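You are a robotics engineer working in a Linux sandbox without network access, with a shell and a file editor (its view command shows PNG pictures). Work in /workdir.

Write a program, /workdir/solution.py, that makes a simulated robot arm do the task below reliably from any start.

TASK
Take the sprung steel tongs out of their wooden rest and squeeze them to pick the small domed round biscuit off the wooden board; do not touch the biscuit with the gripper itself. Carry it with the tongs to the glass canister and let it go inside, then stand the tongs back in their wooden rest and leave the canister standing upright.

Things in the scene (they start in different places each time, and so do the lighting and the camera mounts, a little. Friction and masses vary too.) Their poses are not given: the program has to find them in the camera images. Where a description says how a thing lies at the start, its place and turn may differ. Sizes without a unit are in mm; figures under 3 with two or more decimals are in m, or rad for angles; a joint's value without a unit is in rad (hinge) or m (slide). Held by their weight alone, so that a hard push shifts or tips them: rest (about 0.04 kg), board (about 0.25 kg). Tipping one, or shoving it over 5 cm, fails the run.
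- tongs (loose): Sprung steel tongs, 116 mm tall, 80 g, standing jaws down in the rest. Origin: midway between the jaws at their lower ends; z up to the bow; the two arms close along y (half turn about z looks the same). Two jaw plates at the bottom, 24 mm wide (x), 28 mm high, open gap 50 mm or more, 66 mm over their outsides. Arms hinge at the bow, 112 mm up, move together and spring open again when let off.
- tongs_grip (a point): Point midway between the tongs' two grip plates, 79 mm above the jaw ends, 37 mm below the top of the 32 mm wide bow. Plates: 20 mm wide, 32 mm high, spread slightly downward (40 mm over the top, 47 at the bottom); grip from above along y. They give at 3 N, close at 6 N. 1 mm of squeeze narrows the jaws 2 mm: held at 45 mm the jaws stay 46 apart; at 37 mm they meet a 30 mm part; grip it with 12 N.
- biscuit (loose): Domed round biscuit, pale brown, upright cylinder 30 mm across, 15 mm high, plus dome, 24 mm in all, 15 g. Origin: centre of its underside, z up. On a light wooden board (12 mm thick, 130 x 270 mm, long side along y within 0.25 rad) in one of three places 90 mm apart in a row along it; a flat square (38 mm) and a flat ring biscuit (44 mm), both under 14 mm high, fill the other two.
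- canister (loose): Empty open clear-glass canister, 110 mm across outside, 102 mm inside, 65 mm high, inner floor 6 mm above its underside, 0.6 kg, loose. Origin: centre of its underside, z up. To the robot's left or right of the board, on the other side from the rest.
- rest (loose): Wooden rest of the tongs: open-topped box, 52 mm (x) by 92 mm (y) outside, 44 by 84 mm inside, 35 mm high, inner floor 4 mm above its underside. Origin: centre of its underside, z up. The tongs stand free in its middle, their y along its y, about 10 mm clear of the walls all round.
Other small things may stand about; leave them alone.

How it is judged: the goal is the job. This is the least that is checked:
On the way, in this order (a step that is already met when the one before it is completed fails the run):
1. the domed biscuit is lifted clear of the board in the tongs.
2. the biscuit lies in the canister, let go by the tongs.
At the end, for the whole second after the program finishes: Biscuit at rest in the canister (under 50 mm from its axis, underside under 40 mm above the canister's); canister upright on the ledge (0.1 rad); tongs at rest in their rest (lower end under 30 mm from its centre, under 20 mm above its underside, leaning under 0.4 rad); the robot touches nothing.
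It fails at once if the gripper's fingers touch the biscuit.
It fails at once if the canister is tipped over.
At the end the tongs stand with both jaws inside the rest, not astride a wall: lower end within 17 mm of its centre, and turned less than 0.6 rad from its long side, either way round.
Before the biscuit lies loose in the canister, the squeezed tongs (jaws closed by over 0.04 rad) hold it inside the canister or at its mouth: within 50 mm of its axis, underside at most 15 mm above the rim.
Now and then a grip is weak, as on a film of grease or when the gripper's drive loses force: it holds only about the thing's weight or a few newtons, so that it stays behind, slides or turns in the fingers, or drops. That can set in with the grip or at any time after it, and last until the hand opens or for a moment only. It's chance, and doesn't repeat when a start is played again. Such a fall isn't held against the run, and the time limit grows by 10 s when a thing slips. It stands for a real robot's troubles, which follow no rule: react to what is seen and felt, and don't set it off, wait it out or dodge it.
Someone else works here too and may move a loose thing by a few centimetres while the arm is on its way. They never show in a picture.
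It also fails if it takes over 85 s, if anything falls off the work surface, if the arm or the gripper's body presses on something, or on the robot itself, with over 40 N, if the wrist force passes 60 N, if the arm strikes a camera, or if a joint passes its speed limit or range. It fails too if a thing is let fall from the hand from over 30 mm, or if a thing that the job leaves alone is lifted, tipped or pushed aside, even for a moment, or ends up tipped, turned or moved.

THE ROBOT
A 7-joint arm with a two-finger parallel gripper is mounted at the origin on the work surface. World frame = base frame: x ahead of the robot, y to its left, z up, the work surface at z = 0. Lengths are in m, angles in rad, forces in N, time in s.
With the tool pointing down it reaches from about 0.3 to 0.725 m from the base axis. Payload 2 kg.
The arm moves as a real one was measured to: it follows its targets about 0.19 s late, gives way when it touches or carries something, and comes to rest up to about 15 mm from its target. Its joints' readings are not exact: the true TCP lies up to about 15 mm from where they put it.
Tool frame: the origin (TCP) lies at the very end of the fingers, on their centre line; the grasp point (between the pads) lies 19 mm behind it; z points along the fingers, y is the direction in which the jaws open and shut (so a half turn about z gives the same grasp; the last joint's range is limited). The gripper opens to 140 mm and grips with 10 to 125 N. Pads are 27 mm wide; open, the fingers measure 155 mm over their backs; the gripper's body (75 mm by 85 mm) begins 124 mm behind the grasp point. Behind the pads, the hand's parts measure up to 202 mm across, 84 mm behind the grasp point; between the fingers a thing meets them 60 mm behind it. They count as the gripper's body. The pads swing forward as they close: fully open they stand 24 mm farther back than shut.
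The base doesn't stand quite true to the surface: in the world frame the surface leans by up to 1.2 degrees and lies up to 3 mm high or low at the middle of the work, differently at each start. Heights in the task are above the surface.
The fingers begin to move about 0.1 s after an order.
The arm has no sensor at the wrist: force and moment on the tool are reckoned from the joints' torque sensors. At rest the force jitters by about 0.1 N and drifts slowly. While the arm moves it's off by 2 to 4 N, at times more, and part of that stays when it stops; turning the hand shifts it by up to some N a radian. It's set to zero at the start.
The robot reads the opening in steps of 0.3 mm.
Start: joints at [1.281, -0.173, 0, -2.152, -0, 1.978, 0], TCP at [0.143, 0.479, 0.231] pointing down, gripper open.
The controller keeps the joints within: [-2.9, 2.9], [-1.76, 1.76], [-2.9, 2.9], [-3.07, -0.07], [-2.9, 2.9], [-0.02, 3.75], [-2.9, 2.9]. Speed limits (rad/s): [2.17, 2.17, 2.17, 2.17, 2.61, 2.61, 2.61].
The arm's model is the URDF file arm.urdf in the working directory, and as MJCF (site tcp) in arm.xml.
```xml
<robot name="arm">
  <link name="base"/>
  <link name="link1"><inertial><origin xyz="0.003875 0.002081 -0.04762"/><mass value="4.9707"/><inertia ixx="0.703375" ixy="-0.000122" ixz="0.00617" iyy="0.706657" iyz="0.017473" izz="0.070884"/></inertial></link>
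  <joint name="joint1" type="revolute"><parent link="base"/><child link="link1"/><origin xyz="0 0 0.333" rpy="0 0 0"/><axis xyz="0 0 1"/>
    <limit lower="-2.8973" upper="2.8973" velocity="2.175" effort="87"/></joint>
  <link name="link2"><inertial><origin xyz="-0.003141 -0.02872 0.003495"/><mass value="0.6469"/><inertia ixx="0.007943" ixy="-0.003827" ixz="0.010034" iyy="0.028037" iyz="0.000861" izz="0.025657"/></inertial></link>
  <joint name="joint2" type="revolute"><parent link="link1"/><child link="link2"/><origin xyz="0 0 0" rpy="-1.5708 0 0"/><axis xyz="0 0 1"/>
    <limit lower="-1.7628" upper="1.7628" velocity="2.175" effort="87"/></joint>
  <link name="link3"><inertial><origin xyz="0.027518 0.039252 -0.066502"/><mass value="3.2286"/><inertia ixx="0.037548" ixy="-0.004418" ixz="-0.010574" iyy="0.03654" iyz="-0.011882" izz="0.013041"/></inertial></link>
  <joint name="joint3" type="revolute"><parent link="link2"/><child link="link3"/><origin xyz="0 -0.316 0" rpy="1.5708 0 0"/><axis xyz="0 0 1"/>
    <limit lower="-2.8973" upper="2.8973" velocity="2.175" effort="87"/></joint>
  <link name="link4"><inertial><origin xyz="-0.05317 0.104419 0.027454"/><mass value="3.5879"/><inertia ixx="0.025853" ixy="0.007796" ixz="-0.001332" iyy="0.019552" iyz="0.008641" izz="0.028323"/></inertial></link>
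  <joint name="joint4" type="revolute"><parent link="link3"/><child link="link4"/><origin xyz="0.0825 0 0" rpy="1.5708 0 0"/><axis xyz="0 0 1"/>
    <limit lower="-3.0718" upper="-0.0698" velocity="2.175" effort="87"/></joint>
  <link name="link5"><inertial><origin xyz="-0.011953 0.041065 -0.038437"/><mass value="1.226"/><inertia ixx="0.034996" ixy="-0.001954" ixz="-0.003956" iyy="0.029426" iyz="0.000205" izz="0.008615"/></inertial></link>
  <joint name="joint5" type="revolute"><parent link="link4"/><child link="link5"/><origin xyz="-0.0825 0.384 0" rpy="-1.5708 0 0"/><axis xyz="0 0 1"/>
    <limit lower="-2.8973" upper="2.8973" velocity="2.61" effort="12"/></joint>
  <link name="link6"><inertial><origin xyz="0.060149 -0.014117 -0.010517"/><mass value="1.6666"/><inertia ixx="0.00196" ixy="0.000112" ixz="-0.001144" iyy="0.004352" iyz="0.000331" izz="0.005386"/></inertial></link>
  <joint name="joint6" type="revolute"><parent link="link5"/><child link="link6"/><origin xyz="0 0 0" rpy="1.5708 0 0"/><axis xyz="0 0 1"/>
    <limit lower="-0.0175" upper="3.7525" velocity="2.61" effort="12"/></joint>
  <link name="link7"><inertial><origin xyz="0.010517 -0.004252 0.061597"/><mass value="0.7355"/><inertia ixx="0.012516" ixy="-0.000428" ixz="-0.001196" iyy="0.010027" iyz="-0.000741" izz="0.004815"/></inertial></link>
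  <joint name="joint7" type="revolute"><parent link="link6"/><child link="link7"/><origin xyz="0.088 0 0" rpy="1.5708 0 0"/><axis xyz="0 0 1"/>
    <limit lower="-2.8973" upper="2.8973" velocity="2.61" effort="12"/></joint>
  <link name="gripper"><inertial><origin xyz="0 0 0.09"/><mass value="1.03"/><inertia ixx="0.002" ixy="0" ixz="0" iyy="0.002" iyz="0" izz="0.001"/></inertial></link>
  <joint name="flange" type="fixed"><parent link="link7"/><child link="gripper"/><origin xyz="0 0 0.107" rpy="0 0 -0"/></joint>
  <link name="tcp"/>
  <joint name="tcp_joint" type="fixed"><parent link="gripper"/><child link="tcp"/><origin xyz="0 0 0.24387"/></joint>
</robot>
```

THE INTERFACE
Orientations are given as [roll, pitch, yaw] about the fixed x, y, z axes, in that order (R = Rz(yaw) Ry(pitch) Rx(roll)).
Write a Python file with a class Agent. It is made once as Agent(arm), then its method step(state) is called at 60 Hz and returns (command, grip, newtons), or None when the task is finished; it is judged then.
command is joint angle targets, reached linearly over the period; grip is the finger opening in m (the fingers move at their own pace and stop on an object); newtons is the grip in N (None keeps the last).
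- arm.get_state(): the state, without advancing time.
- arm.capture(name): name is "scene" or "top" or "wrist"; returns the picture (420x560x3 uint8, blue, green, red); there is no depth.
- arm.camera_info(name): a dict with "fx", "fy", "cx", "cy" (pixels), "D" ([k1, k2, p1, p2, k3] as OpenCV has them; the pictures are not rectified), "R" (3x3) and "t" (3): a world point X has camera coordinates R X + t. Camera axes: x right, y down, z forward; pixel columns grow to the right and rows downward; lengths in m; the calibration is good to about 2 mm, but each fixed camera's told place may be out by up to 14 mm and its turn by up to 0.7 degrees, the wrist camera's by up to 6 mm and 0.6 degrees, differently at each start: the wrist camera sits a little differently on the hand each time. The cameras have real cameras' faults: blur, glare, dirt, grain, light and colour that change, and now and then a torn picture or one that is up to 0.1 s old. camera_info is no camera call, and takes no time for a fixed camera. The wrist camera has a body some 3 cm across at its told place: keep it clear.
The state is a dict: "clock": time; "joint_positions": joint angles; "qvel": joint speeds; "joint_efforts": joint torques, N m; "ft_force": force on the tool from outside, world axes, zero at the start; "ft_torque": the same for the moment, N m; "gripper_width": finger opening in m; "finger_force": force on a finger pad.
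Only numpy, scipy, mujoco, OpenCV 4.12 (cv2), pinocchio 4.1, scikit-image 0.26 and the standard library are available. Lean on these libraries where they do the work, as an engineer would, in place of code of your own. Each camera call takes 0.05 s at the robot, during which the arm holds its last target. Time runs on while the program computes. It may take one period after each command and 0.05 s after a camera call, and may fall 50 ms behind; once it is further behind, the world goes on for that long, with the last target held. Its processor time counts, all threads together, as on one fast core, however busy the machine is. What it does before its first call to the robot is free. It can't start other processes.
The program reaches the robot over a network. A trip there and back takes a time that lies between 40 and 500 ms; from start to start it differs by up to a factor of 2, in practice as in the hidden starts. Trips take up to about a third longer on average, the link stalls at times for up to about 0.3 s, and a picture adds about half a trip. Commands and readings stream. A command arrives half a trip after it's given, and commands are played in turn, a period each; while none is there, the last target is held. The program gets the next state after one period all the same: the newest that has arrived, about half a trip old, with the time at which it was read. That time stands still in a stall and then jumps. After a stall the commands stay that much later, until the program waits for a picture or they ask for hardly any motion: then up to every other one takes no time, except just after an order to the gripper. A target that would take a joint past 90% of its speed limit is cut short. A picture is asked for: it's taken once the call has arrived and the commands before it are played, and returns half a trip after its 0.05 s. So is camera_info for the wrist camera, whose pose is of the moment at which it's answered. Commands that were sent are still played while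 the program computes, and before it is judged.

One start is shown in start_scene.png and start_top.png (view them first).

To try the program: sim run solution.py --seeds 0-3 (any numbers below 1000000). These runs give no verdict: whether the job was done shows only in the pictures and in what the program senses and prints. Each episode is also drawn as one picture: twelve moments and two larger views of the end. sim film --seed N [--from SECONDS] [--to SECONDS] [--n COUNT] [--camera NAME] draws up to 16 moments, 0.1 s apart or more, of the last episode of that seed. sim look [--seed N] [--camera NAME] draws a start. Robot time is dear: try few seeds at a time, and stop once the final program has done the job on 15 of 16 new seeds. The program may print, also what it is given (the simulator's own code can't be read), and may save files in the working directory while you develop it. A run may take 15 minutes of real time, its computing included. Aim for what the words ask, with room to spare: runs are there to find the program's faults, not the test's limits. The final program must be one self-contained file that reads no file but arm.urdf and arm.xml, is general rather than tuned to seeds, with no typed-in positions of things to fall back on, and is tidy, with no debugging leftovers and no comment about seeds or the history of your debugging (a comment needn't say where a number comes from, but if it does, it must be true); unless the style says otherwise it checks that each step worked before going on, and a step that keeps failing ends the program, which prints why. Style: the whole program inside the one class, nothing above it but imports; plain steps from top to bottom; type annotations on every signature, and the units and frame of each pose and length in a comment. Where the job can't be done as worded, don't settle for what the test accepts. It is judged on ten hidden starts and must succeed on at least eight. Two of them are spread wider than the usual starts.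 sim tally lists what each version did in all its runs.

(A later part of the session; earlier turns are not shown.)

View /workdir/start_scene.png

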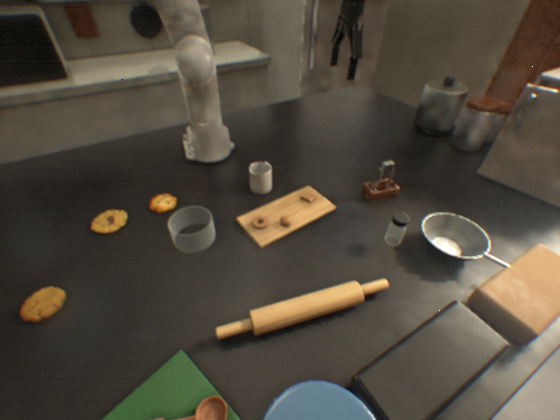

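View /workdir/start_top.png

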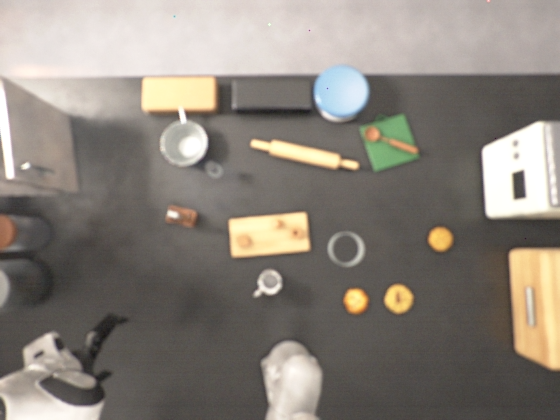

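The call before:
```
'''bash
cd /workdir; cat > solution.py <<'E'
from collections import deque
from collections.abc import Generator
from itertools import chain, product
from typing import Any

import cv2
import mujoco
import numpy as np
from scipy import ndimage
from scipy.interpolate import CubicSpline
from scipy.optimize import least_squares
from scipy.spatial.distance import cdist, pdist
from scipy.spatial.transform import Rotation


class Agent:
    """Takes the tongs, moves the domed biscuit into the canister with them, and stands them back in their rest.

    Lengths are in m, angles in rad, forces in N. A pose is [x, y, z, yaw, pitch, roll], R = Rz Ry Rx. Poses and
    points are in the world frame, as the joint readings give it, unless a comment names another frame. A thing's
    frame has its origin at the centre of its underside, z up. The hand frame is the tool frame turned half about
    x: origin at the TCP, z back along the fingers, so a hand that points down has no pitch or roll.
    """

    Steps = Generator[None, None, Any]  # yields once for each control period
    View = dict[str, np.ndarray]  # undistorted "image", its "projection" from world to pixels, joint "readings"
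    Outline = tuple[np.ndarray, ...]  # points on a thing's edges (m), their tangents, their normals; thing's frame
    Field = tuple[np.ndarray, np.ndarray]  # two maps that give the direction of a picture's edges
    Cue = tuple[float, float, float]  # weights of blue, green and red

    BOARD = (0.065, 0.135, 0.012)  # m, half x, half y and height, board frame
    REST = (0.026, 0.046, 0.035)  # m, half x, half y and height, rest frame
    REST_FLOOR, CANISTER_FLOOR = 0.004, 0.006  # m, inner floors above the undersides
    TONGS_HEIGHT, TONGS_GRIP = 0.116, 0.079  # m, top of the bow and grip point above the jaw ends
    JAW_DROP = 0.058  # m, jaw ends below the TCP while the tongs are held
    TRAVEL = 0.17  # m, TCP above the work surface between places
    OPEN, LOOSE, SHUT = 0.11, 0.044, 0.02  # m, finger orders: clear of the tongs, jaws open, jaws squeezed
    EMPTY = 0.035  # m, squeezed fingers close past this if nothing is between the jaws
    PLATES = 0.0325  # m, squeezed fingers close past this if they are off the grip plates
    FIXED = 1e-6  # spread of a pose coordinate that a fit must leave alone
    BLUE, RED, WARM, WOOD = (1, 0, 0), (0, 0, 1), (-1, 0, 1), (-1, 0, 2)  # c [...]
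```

```text
11 -3.0 .71/.02 .68/-.01 .76/.18 .38/.18 .64/.15 .65/.07 .42/.13 .40/.14 .69/.03 .77/.10 .50/.31 .56/.03 .58/.14 0.05
23 -1.0 .44/.09 .59/.06 .79/.27 .75/.61 .62/.41 .70/.27 .34/.27 .55/.28 .58/.17 .80/.26 .56/.35 .42/.08 .40/.12 0.04
26 -5.5 .54/.32 .52/.46 .13/.37 .25/.35 .13/.34 .31/.31 .54/.18 .53/.18 .31/.11 .45/.11 .65/.35 .58/.28 .61/.35 0.04
2 1.5 .59/-.03 .65/.01 .47/.18 .50/.16 .42/.04 .45/.15 .54/.20 .56/.25 .43/.02 .59/.23 .81/.32 .51/.03 .68/-.01 0.04
3 -3.0 .65/.06 .60/.04 .68/.51 .51/.14 .42/.11 .63/.04 .58/.01 .33/.20 .27/.00 .48/.05 .48/.29 .70/.09 .68/.13 0.04
4 1.5 .70/.03 .42/.23 .33/.26 .37/.30 .27/.22 .48/.39 .46/.29 .46/.23 .48/.05 .67/.12 .62/.37 .64/.00 .66/.07 0.04
5 -2.0 .71/.15 .41/.30 .22/.49 .37/.29 .26/.36 .54/.35 .63/.15 .68/.12 .65/-.01 .82/.03 .77/.34 .71/.20 .68/.13 0.04
6 -2.0 .77/.20 .46/.36 .37/.39 .21/.31 .14/.30 .31/.34 .53/.28 .55/.28 .47/.05 .65/.10 .67/.41 .76/.20 .73/.18 0.04
7 -3.0 .63/.10 .36/.21 .13/.34 .17/.36 .13/.31 .32/.33 .32/.19 .32/.22 .32/.12 .37/.23 .45/.35 .62/.08 .61/.07 0.04
8 -1.5 .53/-.01 .61/.08 .50/.28 .42/.25 .35/.22 .62/.08 .63/.10 .42/.25 .34/.00 .52/.12 .66/.36 .44/.05 .45/.13 0.04
9 0.0 .66/.01 .64/.20 .18/.35 .16/.31 .14/.31 .15/.47 .57/.15 .41/.20 .52/.02 .60/.12 .51/.44 .67/.02 .66/.16 0.04
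10 -0.5 .53/.02 .59/.23 .49/.44 .41/.39 .33/.36 .62/.43 .68/.37 .62/.37 .38/.05 .46/.16 .72/.41 .49/.01 .78/.02 0.05
(0.35, 0.2) 10 0.015 [0.53, -0.45, -0.01, -2.5, -0.0, 2.05, 0.52]
    FAIL 0.5 FAIL 0.5 [-1.5 0.78 0.0 0.0s] [-0.8 0.78 0.0 0.0s] [0.0 0.78 -0.6 0.2s] [0.8 0.78 0.6 0.1s] [1.5 0.78 0.0 0.0s] [2.2 0.78 0.0 0.0s]
(0.45, 0.25) 10 0.013 [0.52, -0.11, -0.01, -2.16, -0.0, 2.05, 0.51]
    [3.3 0.78 -1.2 0.3s] [-2.2 0.78 1.2 0.2s] [-1.5 0.78 0.0 0.0s] [-0.8 0.78 0.0 0.0s] [0.0 0.78 0.0 0.0s] [0.8 0.78 0.6 0.1s] [1.5 0.78 0.0 0.0s] [2.2 0.78 0.0 0.0s]
(0.55, -0.15) 15 0.021 [-0.26, 0.06, -0.01, -1.96, 0.0, 2.02, -0.27]
    [-3.0 0.78 0.6 0.1s] [-2.2 0.78 0.0 0.0s] [-1.5 0.78 0.0 0.0s] [-0.8 0.52 0.0 0.3s] [0.0 0.52 0.6 0.4s] [0.7 0.78 0.0 0.0s] [1.5 0.78 0.0 0.0s] [2.2 0.78 -0.6 0.2s]
(0.65, 0.25) 12 0.016 [0.37, 0.47, -0.01, -1.38, 0.0, 1.85, 0.37]
    [3.3 0.52 -1.8 1.0s] [-2.2 0.78 1.2 0.3s] [-1.5 0.78 0.6 0.1s] FAIL 0.5 FAIL 0.5 FAIL 0.4 FAIL 0.4 [-0.9 -0.78 -0.6 0.2s]
(0.5, 0) 13 0.018 [0.01, -0.15, -0.01, -2.21, -0.0, 2.06, 0.0]
    FAIL 0.7 [-2.2 0.78 0.0 0.0s] [-1.5 0.78 0.0 0.0s] [-0.8 0.78 0.0 0.0s] [0.0 0.78 1.2 0.2s] [0.8 0.78 0.0 0.0s] [1.5 0.78 0.0 0.0s] [2.2 0.78 0.0 0.0s]
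(0.6, 0.4) 11 0.014 [0.59, 0.57, -0.01, -1.22, 0.0, 1.79, 0.59]
    [0.1 -0.78 -1.8 0.3s] [-2.2 0.52 1.8 0.8s] [-1.5 0.78 0.6 0.1s] FAIL 0.4 FAIL 0.5 FAIL 0.3 FAIL 0.4 [-0.9 -0.78 -0.6 0.1s]
```

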